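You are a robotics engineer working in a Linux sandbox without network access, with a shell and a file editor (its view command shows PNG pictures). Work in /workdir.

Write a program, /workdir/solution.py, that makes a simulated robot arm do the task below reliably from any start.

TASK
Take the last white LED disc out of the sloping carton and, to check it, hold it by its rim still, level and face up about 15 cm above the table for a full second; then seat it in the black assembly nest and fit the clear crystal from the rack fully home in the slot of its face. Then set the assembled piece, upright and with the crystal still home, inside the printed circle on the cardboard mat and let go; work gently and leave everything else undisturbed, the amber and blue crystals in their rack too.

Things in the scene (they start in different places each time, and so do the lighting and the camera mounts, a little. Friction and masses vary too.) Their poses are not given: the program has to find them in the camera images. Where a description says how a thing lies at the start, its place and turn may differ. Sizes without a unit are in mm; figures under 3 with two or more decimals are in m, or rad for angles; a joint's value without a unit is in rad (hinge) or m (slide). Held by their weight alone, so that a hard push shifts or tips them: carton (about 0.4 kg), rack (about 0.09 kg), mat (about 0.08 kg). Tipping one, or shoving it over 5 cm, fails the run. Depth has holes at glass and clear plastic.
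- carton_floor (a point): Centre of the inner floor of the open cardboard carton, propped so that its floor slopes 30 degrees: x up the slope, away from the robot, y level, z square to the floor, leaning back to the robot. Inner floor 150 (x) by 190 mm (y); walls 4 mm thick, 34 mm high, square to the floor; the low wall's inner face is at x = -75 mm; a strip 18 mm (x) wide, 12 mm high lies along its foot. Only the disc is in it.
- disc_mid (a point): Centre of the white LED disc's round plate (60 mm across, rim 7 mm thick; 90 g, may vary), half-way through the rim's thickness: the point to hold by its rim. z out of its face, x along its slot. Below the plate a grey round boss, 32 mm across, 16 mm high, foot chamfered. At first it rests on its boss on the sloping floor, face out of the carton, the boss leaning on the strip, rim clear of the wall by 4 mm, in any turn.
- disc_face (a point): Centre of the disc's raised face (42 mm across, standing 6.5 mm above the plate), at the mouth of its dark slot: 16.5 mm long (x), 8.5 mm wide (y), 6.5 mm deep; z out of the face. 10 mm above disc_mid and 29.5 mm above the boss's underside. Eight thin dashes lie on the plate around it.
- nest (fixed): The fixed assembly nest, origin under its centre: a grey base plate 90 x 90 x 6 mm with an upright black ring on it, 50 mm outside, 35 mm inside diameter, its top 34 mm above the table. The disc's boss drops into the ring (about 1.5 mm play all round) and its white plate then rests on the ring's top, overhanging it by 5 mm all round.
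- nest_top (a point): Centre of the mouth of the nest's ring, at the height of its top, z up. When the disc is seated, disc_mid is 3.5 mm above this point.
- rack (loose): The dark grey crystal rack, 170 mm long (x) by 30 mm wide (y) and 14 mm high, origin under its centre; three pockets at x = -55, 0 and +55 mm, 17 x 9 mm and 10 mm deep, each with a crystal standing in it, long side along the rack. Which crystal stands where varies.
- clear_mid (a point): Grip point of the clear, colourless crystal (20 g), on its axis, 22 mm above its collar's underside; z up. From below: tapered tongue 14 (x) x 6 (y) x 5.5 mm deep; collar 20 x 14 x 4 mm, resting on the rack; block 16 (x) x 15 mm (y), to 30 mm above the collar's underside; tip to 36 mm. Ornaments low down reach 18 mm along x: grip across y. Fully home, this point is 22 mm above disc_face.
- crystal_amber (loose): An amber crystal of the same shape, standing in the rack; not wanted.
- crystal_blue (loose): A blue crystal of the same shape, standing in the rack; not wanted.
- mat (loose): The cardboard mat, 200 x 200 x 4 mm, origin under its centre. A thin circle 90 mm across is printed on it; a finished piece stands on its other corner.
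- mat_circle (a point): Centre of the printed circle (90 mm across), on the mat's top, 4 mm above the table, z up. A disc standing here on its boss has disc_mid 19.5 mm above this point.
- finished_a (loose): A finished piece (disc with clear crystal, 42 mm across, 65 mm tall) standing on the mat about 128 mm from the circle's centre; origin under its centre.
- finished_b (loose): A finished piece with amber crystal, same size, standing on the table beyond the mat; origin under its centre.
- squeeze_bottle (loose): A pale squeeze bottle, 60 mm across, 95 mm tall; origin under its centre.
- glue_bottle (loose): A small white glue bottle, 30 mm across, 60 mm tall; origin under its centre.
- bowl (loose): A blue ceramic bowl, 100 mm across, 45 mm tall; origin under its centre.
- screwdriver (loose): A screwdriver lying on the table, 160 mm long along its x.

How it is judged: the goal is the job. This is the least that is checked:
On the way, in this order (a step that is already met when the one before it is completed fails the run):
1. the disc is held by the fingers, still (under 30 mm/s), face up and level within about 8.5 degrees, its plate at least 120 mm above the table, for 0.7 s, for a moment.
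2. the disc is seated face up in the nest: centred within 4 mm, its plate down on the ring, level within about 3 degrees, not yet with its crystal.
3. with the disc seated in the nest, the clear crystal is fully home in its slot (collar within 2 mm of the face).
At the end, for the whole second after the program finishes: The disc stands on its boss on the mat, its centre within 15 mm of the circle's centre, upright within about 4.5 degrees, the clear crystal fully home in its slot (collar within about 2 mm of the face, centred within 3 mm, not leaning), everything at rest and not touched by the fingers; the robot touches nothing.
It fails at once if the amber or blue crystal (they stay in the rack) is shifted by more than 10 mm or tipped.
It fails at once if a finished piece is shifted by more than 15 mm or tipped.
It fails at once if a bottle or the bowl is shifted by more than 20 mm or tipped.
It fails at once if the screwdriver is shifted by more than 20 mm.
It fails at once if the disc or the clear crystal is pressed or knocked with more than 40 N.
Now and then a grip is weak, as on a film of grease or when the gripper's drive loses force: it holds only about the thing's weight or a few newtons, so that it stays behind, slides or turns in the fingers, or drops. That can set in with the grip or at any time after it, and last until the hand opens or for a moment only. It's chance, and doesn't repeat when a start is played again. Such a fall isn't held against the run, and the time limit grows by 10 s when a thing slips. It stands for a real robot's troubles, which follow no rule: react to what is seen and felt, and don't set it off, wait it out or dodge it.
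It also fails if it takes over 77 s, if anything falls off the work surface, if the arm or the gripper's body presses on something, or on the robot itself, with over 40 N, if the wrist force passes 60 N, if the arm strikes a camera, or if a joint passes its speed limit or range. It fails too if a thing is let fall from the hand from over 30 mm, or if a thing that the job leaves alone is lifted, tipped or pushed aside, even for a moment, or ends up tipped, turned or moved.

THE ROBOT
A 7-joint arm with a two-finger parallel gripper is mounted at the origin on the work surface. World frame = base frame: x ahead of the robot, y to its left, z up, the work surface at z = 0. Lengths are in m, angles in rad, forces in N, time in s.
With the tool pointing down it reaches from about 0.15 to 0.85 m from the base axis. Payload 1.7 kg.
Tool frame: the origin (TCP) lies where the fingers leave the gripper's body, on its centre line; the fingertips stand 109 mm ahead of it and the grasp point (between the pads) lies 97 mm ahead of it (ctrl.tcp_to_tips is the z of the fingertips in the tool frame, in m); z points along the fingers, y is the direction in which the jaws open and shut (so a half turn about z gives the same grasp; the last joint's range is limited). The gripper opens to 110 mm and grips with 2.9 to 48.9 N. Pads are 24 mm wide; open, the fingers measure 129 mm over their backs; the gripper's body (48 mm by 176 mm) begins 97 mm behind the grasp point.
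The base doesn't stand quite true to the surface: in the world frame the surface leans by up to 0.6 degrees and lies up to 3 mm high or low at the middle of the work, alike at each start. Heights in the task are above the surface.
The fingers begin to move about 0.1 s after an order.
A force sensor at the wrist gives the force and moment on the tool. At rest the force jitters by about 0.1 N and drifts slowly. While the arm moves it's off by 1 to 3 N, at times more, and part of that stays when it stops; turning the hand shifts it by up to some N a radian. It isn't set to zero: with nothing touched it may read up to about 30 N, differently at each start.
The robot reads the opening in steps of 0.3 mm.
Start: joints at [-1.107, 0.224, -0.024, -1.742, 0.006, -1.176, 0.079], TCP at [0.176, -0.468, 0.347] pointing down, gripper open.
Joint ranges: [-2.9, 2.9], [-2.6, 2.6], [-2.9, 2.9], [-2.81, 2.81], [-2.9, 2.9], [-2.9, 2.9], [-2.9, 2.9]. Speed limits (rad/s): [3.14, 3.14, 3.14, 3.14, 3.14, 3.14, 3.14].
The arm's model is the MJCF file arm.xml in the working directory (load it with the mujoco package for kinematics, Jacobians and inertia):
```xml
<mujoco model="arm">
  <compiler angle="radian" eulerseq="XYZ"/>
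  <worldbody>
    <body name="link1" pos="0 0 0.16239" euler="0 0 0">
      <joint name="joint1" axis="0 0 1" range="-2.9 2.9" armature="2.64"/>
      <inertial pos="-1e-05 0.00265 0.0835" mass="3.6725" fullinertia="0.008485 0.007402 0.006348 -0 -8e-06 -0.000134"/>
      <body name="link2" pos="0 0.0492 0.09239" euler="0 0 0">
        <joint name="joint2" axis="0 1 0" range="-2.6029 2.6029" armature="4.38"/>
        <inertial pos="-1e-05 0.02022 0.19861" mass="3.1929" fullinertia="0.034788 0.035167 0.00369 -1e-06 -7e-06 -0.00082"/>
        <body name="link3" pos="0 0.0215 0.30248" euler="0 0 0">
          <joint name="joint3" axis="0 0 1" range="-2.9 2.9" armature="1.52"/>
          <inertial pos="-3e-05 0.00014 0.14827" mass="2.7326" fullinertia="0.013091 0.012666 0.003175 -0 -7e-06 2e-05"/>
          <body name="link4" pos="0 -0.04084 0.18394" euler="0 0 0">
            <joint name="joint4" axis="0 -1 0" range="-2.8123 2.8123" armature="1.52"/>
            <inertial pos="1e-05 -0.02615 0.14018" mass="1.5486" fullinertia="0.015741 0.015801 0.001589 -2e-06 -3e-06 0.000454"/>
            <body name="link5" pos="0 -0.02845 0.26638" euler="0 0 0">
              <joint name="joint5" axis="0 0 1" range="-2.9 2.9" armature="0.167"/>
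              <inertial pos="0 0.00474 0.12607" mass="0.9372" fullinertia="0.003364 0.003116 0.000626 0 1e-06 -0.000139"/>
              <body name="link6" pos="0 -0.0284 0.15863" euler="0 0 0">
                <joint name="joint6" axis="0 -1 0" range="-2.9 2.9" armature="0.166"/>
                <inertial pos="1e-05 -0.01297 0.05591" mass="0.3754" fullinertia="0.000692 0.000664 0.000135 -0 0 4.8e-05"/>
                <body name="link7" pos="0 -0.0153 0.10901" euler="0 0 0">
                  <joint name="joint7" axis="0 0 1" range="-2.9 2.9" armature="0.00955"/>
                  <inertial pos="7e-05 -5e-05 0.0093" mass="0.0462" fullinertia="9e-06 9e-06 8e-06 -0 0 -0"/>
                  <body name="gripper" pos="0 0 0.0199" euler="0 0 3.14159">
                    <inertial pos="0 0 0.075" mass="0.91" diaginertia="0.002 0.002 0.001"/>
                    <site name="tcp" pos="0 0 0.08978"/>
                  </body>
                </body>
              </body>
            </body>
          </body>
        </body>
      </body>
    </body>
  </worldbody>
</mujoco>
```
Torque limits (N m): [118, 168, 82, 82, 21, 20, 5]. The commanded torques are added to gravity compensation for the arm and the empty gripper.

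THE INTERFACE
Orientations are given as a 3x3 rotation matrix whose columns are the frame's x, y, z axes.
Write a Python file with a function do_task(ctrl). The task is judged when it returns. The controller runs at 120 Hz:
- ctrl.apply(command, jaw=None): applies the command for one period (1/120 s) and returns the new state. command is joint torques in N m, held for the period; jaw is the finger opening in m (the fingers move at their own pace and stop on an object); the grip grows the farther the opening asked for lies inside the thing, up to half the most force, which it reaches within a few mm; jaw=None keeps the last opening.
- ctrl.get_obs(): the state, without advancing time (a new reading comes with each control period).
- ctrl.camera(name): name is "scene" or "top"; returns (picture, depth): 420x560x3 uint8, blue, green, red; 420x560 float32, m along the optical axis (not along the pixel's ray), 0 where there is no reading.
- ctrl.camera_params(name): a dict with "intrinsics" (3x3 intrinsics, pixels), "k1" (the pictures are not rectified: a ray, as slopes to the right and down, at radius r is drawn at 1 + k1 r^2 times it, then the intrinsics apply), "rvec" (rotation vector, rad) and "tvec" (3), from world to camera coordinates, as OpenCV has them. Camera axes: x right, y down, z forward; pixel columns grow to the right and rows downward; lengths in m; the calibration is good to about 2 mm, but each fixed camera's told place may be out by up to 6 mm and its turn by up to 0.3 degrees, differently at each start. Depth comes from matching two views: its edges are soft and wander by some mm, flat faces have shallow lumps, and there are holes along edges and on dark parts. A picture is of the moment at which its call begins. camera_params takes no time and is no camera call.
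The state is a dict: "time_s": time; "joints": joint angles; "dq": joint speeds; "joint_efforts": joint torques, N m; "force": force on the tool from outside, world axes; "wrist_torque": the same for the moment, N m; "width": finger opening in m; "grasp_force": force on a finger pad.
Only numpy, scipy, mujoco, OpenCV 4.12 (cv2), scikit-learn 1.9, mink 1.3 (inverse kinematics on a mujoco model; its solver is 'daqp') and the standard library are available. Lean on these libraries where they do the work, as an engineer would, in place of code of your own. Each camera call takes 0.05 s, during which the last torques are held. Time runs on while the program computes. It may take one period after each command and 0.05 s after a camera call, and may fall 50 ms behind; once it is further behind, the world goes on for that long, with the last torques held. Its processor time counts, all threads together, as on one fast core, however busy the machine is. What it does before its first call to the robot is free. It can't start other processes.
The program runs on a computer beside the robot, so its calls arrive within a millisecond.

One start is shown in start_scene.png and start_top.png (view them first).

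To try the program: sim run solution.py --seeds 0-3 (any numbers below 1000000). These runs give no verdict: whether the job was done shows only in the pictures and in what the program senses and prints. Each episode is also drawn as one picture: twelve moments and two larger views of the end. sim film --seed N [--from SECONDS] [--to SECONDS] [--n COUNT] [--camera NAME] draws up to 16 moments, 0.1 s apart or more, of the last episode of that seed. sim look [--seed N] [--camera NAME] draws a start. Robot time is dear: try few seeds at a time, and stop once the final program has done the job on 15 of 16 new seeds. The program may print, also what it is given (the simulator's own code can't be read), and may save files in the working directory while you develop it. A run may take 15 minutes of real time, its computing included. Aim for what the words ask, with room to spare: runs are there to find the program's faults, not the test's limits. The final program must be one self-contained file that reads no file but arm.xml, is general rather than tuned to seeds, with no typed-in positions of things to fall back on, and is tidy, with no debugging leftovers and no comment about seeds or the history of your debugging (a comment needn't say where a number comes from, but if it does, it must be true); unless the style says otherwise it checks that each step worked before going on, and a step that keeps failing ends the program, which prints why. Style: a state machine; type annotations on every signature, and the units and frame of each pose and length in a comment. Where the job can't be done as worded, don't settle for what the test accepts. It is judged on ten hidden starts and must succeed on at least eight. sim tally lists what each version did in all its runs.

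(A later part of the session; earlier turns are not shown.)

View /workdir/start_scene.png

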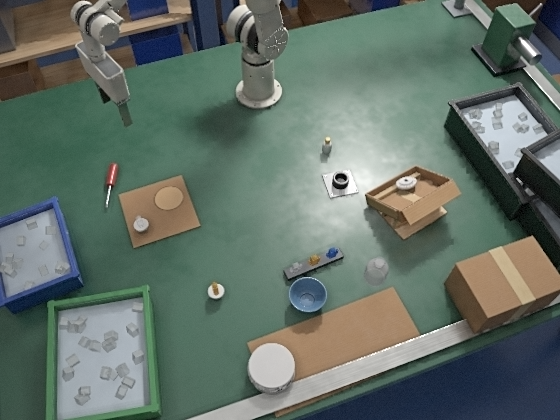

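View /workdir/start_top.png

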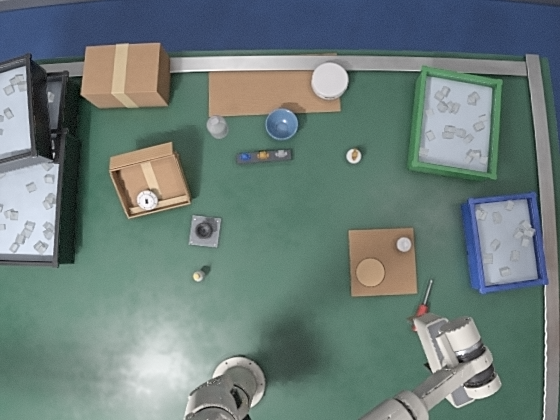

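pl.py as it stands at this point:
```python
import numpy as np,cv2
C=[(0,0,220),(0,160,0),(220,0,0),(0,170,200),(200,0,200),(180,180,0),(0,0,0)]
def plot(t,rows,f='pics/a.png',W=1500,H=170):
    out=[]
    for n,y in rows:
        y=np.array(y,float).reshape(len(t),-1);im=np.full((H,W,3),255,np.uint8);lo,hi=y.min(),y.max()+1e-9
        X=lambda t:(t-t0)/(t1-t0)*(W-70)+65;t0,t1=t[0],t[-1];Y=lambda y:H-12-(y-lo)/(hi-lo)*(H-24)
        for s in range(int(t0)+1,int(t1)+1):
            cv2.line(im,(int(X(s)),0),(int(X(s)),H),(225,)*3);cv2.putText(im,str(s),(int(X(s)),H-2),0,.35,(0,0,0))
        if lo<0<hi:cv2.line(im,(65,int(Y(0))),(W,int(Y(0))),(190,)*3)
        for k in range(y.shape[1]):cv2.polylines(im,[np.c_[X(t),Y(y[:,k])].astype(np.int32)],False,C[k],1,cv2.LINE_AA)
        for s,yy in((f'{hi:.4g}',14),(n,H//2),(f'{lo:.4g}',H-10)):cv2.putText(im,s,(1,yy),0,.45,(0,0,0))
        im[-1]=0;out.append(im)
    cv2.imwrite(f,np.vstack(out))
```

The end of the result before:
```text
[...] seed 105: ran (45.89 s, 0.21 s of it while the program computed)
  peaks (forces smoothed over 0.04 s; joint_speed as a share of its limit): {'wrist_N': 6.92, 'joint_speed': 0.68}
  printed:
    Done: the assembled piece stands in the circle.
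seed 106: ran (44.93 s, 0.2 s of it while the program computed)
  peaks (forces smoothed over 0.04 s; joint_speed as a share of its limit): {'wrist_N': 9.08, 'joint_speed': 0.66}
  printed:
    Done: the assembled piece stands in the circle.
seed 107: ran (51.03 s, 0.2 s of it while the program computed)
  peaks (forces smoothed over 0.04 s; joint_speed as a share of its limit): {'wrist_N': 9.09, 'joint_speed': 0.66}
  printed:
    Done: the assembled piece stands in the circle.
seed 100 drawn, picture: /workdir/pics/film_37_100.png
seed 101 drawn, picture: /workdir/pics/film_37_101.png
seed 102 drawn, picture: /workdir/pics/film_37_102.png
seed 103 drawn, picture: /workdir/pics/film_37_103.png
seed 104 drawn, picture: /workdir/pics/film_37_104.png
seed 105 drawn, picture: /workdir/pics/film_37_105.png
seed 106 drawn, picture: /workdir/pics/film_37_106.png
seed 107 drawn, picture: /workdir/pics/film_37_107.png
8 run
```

```bash
cd /workdir; wc -l part_*.py; python - <<'E'
import ast,re,cv2,numpy as np,collections
s=open('solution.py').read();t=ast.parse(s)
fs=[n for n in ast.walk(t) if isinstance(n,ast.FunctionDef)]
print('dups',[k for k,v in collections.Counter(f.name for f in fs).items() if v>1])
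print('unannotated',[f.name for f in fs if f.returns is None or any(a.annotation is None and a.arg!='self' for a in f.args.args)])
print('unused',[n for n in [f.name for f in fs]+re.findall(r'^([A-Z_]+) =',s,re.M) if len(re.findall(r'\b'+n+r'\b',s))<2])
o=[cv2.resize(cv2.imread(f'pics/film_37_{i}.png')[770:1010,70:470],None,fx=2,fy=2,interpolation=cv2.INTER_CUBIC) for i in range(100,108)]
cv2.imwrite('pics/a.png',np.vstack([np.hstack(o[i:i+2]) for i in range(0,8,2)]))
E
sed -n '1,/- moving/p' solution.py; sim film --seed 107 --from 26 --to 45 --n 16
```

View /workdir/pics/a.png

```text
  245 part_arm.py
   39 part_dbg.py
  117 part_head.py
   25 part_inj.py
  411 part_job.py
  344 part_vis.py
 1181 total
dups ['__init__', 'fit', 'room']
unannotated []
unused ['do_task']
"""Fit the clear crystal into the LED disc and set the piece on the mat.

Units are m, rad, s and N throughout; pixels are named as such.

Frames:
  world  the robot's base frame.
  bench  nearly the world frame, but with z = 0 on the table and z square to it, and placed as
         the top camera sees things. Touching the fixed nest ties it to the world frame.
         Every pose is in this frame unless its comment names another.
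  hand   the tool frame moved to the grasp point: z along the fingers, y across the jaws.
"""
from __future__ import annotations

import itertools
from collections import deque
from dataclasses import dataclass
from enum import Enum, auto
from typing import Any, Callable

import cv2
import mink
import mujoco
import numpy as np
from scipy import optimize
from scipy.spatial.transform import Rotation

Array = np.ndarray
UP = np.array([0.0, 0.0, 1.0])

# The disc: lengths in m in its own frame, heights from disc_mid.
DISC_RADIUS = 0.030
RIM_HALF = 0.0035
FACE_RADIUS = 0.021
FACE_HEIGHT = 0.010
SLOT_MIDDLE = 0.00675
BOSS_DEPTH = 0.0195
# The crystal: lengths in m in its own frame, heights from its collar's underside.
CRYSTAL_WIDTH = 0.015
CRYSTAL_GRIP = 0.022
CRYSTAL_TIP = 0.036
CRYSTAL_MIDDLE = 0.014  # about where the centre of its outline lies
ORNAMENT_HEIGHT = 0.009  # about where it is longest
TONGUE_DEPTH = 0.0055
# The fixtures: lengths in m, heights above the table.
RING_RADIUS = 0.025
RING_TOP = 0.034
PLATE_HALF = 0.045
PLATE_TOP = 0.006
RACK_TOP = 0.014
POCKET_PITCH = 0.055
MAT_TOP = 0.004
CIRCLE_RADIUS = 0.045
CARTON_SLOPE = np.radians(30.0)  # rad from level
# The hand: lengths in m in the hand frame.
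TCP_TO_GRASP = 0.097
TIP_REACH = 0.0117
FINGER_THICKNESS = 0.0095
PAD_HALF = 0.012
BODY_HALF = np.array([0.024, 0.088, 0.045])  # half sizes of a box round the gripper's body
WRIST_BACK = 0.315
WRIST_HALF = np.array([0.06, 0.12, 0.05])  # and of one round the wrist


class StepFailed(Exception):
    """A step did not have the effect it should have had."""


@dataclass(frozen=True)
class Pose:
    """A frame: origin p (m) and axes R (columns), both in its parent frame."""

    p: Array
    R: Array

    def moved(self, shift: Array) -> Pose:
        """The same frame, shifted (m, parent frame)."""
        return Pose(self.p + shift, self.R)

    def place(self, points: Array) -> Array:
        """Points (m) from this frame to the parent frame."""
        return points @ self.R.T + self.p

    def local(self, points: Array) -> Array:
        """Points (m) from the parent frame to this frame."""
        return (points - self.p) @ self.R


def unit(vector: Array) -> Array:
    return vector / np.linalg.norm(vector, axis=-1, keepdims=True)


def turned(yaw: float) -> Array:
    """Upright axes, turned by yaw (rad) about z."""
    return Rotation.from_euler("z", yaw).as_matrix()


def leaning(normal: Array) -> Array:
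    """The least rotation that takes z to the given direction."""
    return Rotation.align_vectors(normal, UP)[0].as_matrix()


def heading(vector: Array) -> float:
    """A vector's direction about z, rad."""
    return float(np.arctan2(vector[1], vector[0]))


def tilt(normal: Array) -> float:
    """A unit vector's angle from z, rad."""
    return float(np.arccos(np.clip(normal[2], -1.0, 1.0)))


def spokes(count: int) -> Array:
    """Unit vectors spread evenly round the x-y plane."""
    angle = np.arange(count) * 2 * np.pi / count
    return np.c_[np.cos(angle), np.sin(angle), np.zeros(count)]


# ---------------------------------------------------------------------------------- seeing

GLASS_AREA = (20, 200)  # pixels, least and most of a crystal's hole in the depth picture
DEPTH_ROUNDING = 0.003  # m by which the soft depth picture shows the disc's face too low


def fit_plane(points: Array, inliers: Array, band: float) -> tuple[Array, Array]:
    """Centre (m) and upward normal of the plane grown from the inliers to all within band (m)."""
    for _ in range(5):
        centre = points[inliers].mean(axis=0)
        normal = np.linalg.eigh(np.cov(points[inliers].T))[1][:, 0]
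        inliers = np.abs((points - centre) @ normal) < band
    return centre, normal * np.sign(normal[2])


class Camera:
    """A fixed camera. Its pose is in the world frame until level() puts it in the bench frame."""

    def __init__(self, params: dict[str, Any], shape: tuple[int, int]) -> None:
        self.matrix = np.asarray(params["intrinsics"], float)
        self.k1 = float(params["k1"])
        axes = Rotation.from_rotvec(np.ravel(params["rvec"])).as_matrix().T
        self.pose = Pose(-axes @ np.ravel(params["tvec"]), axes)
        pixels = np.indices(shape, np.float32)[::-1].reshape(2, -1).T
        slopes = cv2.undistortPoints(pixels[:, None], self.matrix, np.array([self.k1, 0, 0, 0]))
        self.rays = np.dstack([slopes.reshape(*shape, 2), np.ones(shape)])  # camera frame, z = 1

    def level(self, depth: Array) -> Array:
        """Put the table seen in the depth picture (m) at z = 0; return its normal, world frame."""
        points = self.pose.place(self.rays[::4, ::4] * depth[::4, ::4, None]).reshape(-1, 3)
        points = points[(points[:, 0] > 0.1) & (np.hypot(points[:, 0], points[:, 1]) < 0.8)]
        centre, normal = fit_plane(points, np.abs(points[:, 2]) < 0.025, 0.005)
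        self.pose = Pose(np.r_[self.pose.p[:2], (self.pose.p - centre) @ normal],
                         leaning(normal).T @ self.pose.R)
        return normal

    def project(self, points: Array) -> Array:
        """Pixels (column, row) of points (m)."""
        local = self.pose.local(points)
        slopes = local[..., :2] / local[..., 2:]
        slopes = slopes * (1 + self.k1 * np.sum(slopes**2, axis=-1, keepdims=True))
        return slopes @ self.matrix[:2, :2].T + self.matrix[:2, 2]

    def sample(self, image: Array, points: Array) -> Array:
        """The image's values where a 2-D grid of points (m) is drawn."""
        pixels = self.project(points).astype(np.float32)
        return cv2.remap(image, pixels, None, cv2.INTER_CUBIC)

    def slide(self, point: Array, origin: Array, normal: Array) -> Array:
        """Where the line of sight to a point (m) meets the plane through origin (m)."""
        ray = point - self.pose.p
        return self.pose.p + ray * ((origin - self.pose.p) @ normal / (ray @ normal))[..., None]

    def on_level(self, mask: Array, height: float) -> Array:
        """Where the masked pixels' lines of sight pass a height (m)."""
        return self.slide(self.pose.place(self.rays[mask]), height * UP, UP)


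class View:
    """A colour and depth (m) picture, with the maps that the finders work on."""

    def __init__(self, camera: Camera, colour: Array, depth: Array) -> None:
        self.camera = camera
        self.colour = colour.astype(np.float32)
        blue, green, red = cv2.split(self.colour)
        self.white = np.minimum(np.minimum(blue, green), red)
        self.value = np.maximum(np.maximum(blue, green), red)
        _, labels, stats, _ = cv2.connectedComponentsWithStats((depth <= 0).astype(np.uint8))
        specks = stats[labels, cv2.CC_STAT_AREA] < GLASS_AREA[0]
        depth = np.where(specks, cv2.morphologyEx(depth, cv2.MORPH_CLOSE, np.ones((5, 5))), depth)
        self.holes = depth <= 0
        self.points = camera.pose.place(camera.rays * depth[..., None])  # m
        self.points[self.holes] = camera.on_level(self.holes, 0.0)
        self.height = self.points[..., 2].astype(np.float32)  # m; 0 in holes
        reach = np.hypot(self.points[..., 0], self.points[..., 1])
        self.in_reach = (reach > 0.15) & (reach < 0.85) & (self.points[..., 0] > 0)

    def points_near(self, centre: Array, radius: float) -> Array:
        """The depth readings (m) within a radius (m) of a centre (m)."""
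        close = np.abs(self.points[..., 0] - centre[0]) < radius
        points = self.points[close & ~self.holes]
        return points[np.linalg.norm(points - centre, axis=1) < radius]

    def edge_strength(self, points: Array, outward: Array) -> Array:
        """Colour step across a contour at its points (m), compressed so that no part dominates."""
        inner, outer = self.camera.sample(
            self.colour, np.stack([points - 0.0012 * outward, points + 0.0012 * outward]))
        return np.sqrt(np.linalg.norm(inner - outer, axis=-1) + 4.0)


def best_match(view: View, height: float, radius: float,
               layers: list[tuple[Array, Callable[[Array], Array]]]) -> tuple[Array, float]:
    """Place (m) within reach and score of a round pattern at a height (m).

    Each layer is an image and its expected profile over the distance (m), out to radius (m).
    """
    cell = 0.002  # m
    x, y = np.meshgrid(np.arange(0.1, 0.9, cell), np.arange(-0.7, 0.7, cell), indexing="ij")
    grid = np.dstack([x, y, np.full_like(x, height)])
    half = round(radius / cell)
    distance = cell * np.hypot(*np.mgrid[-half:half + 1, -half:half + 1])
    score = np.mean([cv2.matchTemplate(view.camera.sample(image, grid),
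                                       profile(distance).astype(np.float32), cv2.TM_CCOEFF_NORMED)
                     for image, profile in layers], axis=0)
    _, best, _, (column, row) = cv2.minMaxLoc(score)
    return grid[row + half, column + half], best


def climb(score: Callable[[Array], float], start: Array, steps: list[float]) -> Array:
    """The local maximum of score near start, searched on the scale of the given steps."""
    simplex = np.vstack([np.zeros(len(steps)), np.eye(len(steps))])
    found = optimize.minimize(lambda u: -score(start + u * steps), simplex[0], method="Nelder-Mead",
                              options={"initial_simplex": simplex, "xatol": 0.02, "fatol": 1e-2})
    return start + found.x * steps


def cylinder_outline(camera: Camera, pose: Pose, radius: float, low: float,
                     high: float) -> tuple[Array, Array]:
    """Outline points (m) and outward directions of a cylinder from low to high (m) along pose z."""
    outward = spokes(48) @ pose.R.T
    level = np.where(outward @ (camera.pose.p - pose.p) > radius, low, high)
    return pose.p + radius * outward + level[:, None] * pose.R[:, 2], outward


def find_circle(view: View) -> Array:
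    """mat_circle (m)."""
    lines = cv2.morphologyEx(view.value, cv2.MORPH_BLACKHAT, np.ones((3, 3), np.uint8))
    centre, score = best_match(view, MAT_TOP, 0.05, [
        (np.minimum(lines, 40), lambda r: np.exp(-((r - CIRCLE_RADIUS) / 0.0025) ** 2))])
    if score < 0.4:
        raise StepFailed("the printed circle is not to be seen")
    return centre


def find_nest(view: View) -> Array:
    """nest_top (m): a dark raised ring, made exact on its outline and that of the base plate."""
    rough, score = best_match(view, RING_TOP - 0.005, 0.04, [
        (view.height, lambda r: np.exp(-((r - 0.021) / 0.009) ** 2)),
        (view.value, lambda r: r > RING_RADIUS)])
    if score < 0.45:
        raise StepFailed("the nest is not to be seen")
    sides = np.repeat(spokes(4), 16, axis=0)
    along = np.tile(np.linspace(-0.04, 0.04, 16), 4)[:, None]
    square = PLATE_HALF * sides + along * np.cross(UP, sides) + PLATE_TOP * UP

    def fit(guess: Array) -> float:
        pose = Pose(np.r_[guess[:2], 0.0], turned(guess[2]))
        ring = cylinder_outline(view.camera, pose, RING_RADIUS, PLATE_TOP, RING_TOP)
        plate = pose.place(square), sides @ pose.R.T
        return float(view.edge_strength(*ring).sum() + view.edge_strength(*plate).sum())

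    starts = [np.array([rough[0] + dx, rough[1] + dy, yaw])
              for dx, dy in itertools.product((-0.003, 0.0, 0.003), repeat=2)
              for yaw in np.radians(np.arange(0, 90, 4))]
    return np.r_[climb(fit, max(starts, key=fit), [0.001, 0.001, 0.03])[:2], RING_TOP]


@dataclass(frozen=True)
class Glass:
    """A crystal-sized hole in the depth picture."""

    mask: Array
    centre: Array  # m, taken at the height of a crystal in the rack
    tint: float  # red less blue as a share of both: amber > 0, blue < 0

    @property
    def clear(self) -> bool:
        return abs(self.tint) < 0.1


def find_glass(view: View) -> list[Glass]:
    count, labels, stats, _ = cv2.connectedComponentsWithStats(
        (view.holes & view.in_reach).astype(np.uint8), connectivity=4)
    found = []
    for label in range(1, count):
        if GLASS_AREA[0] <= stats[label, cv2.CC_STAT_AREA] <= GLASS_AREA[1]:
            mask = labels == label
            blue, _, red = view.colour[mask].mean(axis=0)
            centre = view.camera.on_level(mask, RACK_TOP + CRYSTAL_MIDDLE).mean(axis=0)
            found.append(Glass(mask, centre, float((red - blue) / (red + blue))))
    return found


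def find_obstacles(view: View) -> Array:
    """Points (m) on everything that stands on the table, with crystals at their full height."""
    solid = view.points[view.in_reach & (view.height > 0.012) & (view.height < 0.17)]
    glass = [view.camera.on_level(glass.mask, RACK_TOP + CRYSTAL_MIDDLE)
             + (CRYSTAL_TIP - CRYSTAL_MIDDLE) * UP for glass in find_glass(view)]
    return np.vstack([solid[::2], *glass])


def find_racked_crystal(view: View) -> Pose:
    """clear_mid: the colourless one in an evenly spaced row with an amber and a blue crystal."""
    for trio in itertools.combinations(find_glass(view), 3):
        blue, clear, amber = sorted(trio, key=lambda glass: glass.tint)
        gaps = sorted((a.centre - b.centre for a, b in itertools.combinations(trio, 2)),
                      key=np.linalg.norm)
        misfit = np.linalg.norm(gaps, axis=1) - POCKET_PITCH * np.array([1, 1, 2])
        if np.abs(misfit).max() < 0.006 and clear.clear and not (blue.clear or amber.clear):
            rough = Pose(np.r_[clear.centre[:2], RACK_TOP], turned(heading(gaps[2])))
            # Along the rack, its pale patch on the dark rack is a finer mark than the hole.
            x, y = np.mgrid[-0.024:0.0241:0.0005, -0.003:0.0031:0.001]
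            profile = view.camera.sample(view.white, rough.place(
                np.dstack([x, y, np.full_like(x, ORNAMENT_HEIGHT)]))).mean(axis=1)
            pale = np.clip((profile - profile.min()) / np.ptp(profile), 0.25, 0.65) - 0.25
            along = np.average(x[:, 0], weights=pale)
            return Pose(rough.place(np.array([np.clip(along, -0.002, 0.002), 0.0, CRYSTAL_GRIP])),
                        rough.R)
    raise StepFailed("the clear crystal is not to be seen standing in the rack")


def slot_spots(view: View) -> list[Array]:
    """Where (m) disc_face may be if its slot is empty: raised dark spots, the darkest first."""
    closed = cv2.morphologyEx(view.white, cv2.MORPH_CLOSE, np.ones((5, 5), np.uint8))
    darkness = cv2.blur(1 - view.white / np.maximum(closed, 1), (3, 3))
    colourless = cv2.blur(view.white, (9, 9)) > 0.8 * cv2.blur(view.value, (9, 9))
    darkness *= view.in_reach & colourless & (view.height > 0.008) & (view.height < 0.11)
    peaks = (darkness == cv2.dilate(darkness, np.ones((7, 7)))) & (darkness > 0.42) & (closed > 80)
    return list(view.points[peaks][np.argsort(-darkness[peaks])])


def crystal_spots(view: View) -> list[Array]:
    """Where (m) disc_face may be if the clear crystal stands on it."""
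    spots = []
    for glass in find_glass(view):
        border = cv2.dilate(glass.mask.astype(np.uint8), np.ones((3, 3))) > 0
        height = np.median(view.height[border & ~view.holes])
        if glass.clear and 0.012 < height < 0.08:
            middle = view.camera.slide(glass.centre, (height + CRYSTAL_MIDDLE) * UP, UP)
            spots.append(np.r_[middle[:2], height])
    return spots


def is_disc(view: View, disc: Pose, before: View | None) -> bool:
    """Whether a white plate is at this disc_mid, and was not in the earlier view, if given."""
    ring = disc.place(0.024 * spokes(32)[None] + RIM_HALF * UP)
    white, value, height = (view.camera.sample(image, ring)
                            for image in (view.white, view.value, view.height))
    plate = (white > 0.78 * value) & (np.abs(height - ring[..., 2]) < 0.016)
    new = before is None or np.median(height - view.camera.sample(before.height, ring)) > 0.007
    return bool(plate.mean() > 0.7 and new)


def find_carton_floor(view: View, face: Array) -> tuple[Array, Array] | None:
    """A point (m) and the normal of the sloping floor under the disc's face (m), if any."""
    distance = np.linalg.norm(view.points - face, axis=-1)
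    cardboard = view.colour[..., 2] > 1.15 * view.colour[..., 0]
    points = view.points[cardboard & (distance > 0.05) & (distance < 0.14) & (view.height > 0.015)]
    if len(points) < 600:
        return None

    def normal(yaw: float) -> Array:
        return turned(yaw) @ [-np.sin(CARTON_SLOPE), 0.0, np.cos(CARTON_SLOPE)]

    def support(guess: Array) -> float:
        gaps = (points - face) @ normal(guess[0]) + guess[1]
        return float(np.exp(-((gaps / 0.005) ** 2)).sum())

    starts = itertools.product(np.radians(np.arange(-60, 61, 4)), (0.023, 0.027, 0.031))
    best = climb(support, max(map(np.array, starts), key=support), [0.03, 0.002])
    if support(best) < 600:
        return None
    return face - best[1] * normal(best[0]), normal(best[0])


def centre_on_slot(view: View, rough: Pose) -> Pose:
    """disc_mid made exact within its own plane on the slot's dark patch, with x along the slot."""
    x, y = np.mgrid[-0.014:0.0141:0.0005, -0.014:0.0141:0.0005]
    grid = np.dstack([x, y, np.full_like(x, SLOT_MIDDLE)])
    plane, disc = grid.reshape(-1, 3)[:, :2], rough
    for _ in range(2):
        patch = view.camera.sample(view.white, disc.place(grid))
        darkness = np.clip(0.8 - patch / np.median(patch), 0, 0.6) * (np.hypot(x, y) < 0.014)
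        weights = darkness.ravel() + 1e-9
        shift = np.average(plane, axis=0, weights=weights)
        long_axis = np.linalg.eigh(np.cov(plane.T, aweights=weights))[1][:, 1]
        disc = Pose(disc.place(np.r_[shift, 0.0]), disc.R @ turned(heading(long_axis)))
    return disc


def centre_on_rim(view: View, rough: Pose) -> Pose:
    """disc_mid made exact within its own plane on the rim's outline."""
    def shifted(shift: Array) -> Pose:
        return rough.moved(rough.R[:, :2] @ shift)

    def fit(shift: Array) -> float:
        rim = cylinder_outline(view.camera, shifted(shift), DISC_RADIUS, -RIM_HALF, RIM_HALF)
        return float(view.edge_strength(*rim).sum())

    starts = np.array(list(itertools.product(np.linspace(-0.008, 0.008, 9), repeat=2)))
    return shifted(climb(fit, max(starts, key=fit), [0.001, 0.001]))


def face_normal(view: View, spot: Array) -> Array | None:
    """Rough normal of the surface within a disc's reach of a spot (m), if it has depth readings."""
    points = view.points_near(spot, 0.026)
    if len(points) < 60:
        return None
    return fit_plane(points, np.ones(len(points), bool), 0.008)[1]


def find_disc(view: View, first: View) -> Pose | None:
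    """disc_mid, in the carton or wherever it has got to since the first view.

    Its face must be in sight. x is along the slot if that is empty.
    """
    for spots, centre in ((slot_spots, centre_on_slot), (crystal_spots, centre_on_rim)):
        for spot in spots(view):
            normal = face_normal(view, spot)
            if normal is None or tilt(normal) > 1.0:
                continue
            floor = find_carton_floor(view, spot) if tilt(normal) > 0.15 else None
            in_carton = floor is not None and normal @ floor[1] > np.cos(0.4)
            if in_carton:
                normal, level = floor[1], floor[0] + (BOSS_DEPTH + FACE_HEIGHT) * floor[1]
            else:
                normal = UP if tilt(normal) < 0.4 else normal
                level = spot + DEPTH_ROUNDING * normal
            face = view.camera.slide(spot, level, normal)
            disc = centre(view, Pose(face - FACE_HEIGHT * normal, leaning(normal)))
            if is_disc(view, disc, None if in_carton else first):
                return disc
    return None


def find_upturned_disc(view: View, first: View) -> Pose | None:
    """disc_mid, with z up, of a disc that has fallen on its face since the first view."""
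    risen = (view.height - first.height > 0.007) & (view.height < 0.04) & view.in_reach
    patch = cv2.blur((risen & (view.white > 0.78 * view.value)).astype(np.float32), (19, 19))
    middle = view.camera.on_level(patch == patch.max(), FACE_HEIGHT).mean(axis=0)
    disc = centre_on_rim(view, Pose(middle, np.eye(3)))
    return disc if patch.max() > 0.5 and is_disc(view, disc, None) else None


def find_crystal_on(view: View, disc: Pose) -> Array | None:
    """How far (m, disc frame) a clear crystal on the disc (disc_mid) stands from its axis."""
    middle = disc.moved((FACE_HEIGHT + CRYSTAL_MIDDLE) * disc.R[:, 2])
    for glass in find_glass(view):
        offset = middle.local(view.camera.slide(glass.centre, middle.p, disc.R[:, 2]))
        if glass.clear and np.linalg.norm(offset) < FACE_RADIUS:
            return offset
    return None


# ---------------------------------------------------------------------------------- moving
picture: /workdir/pics/part_1_107.png
```

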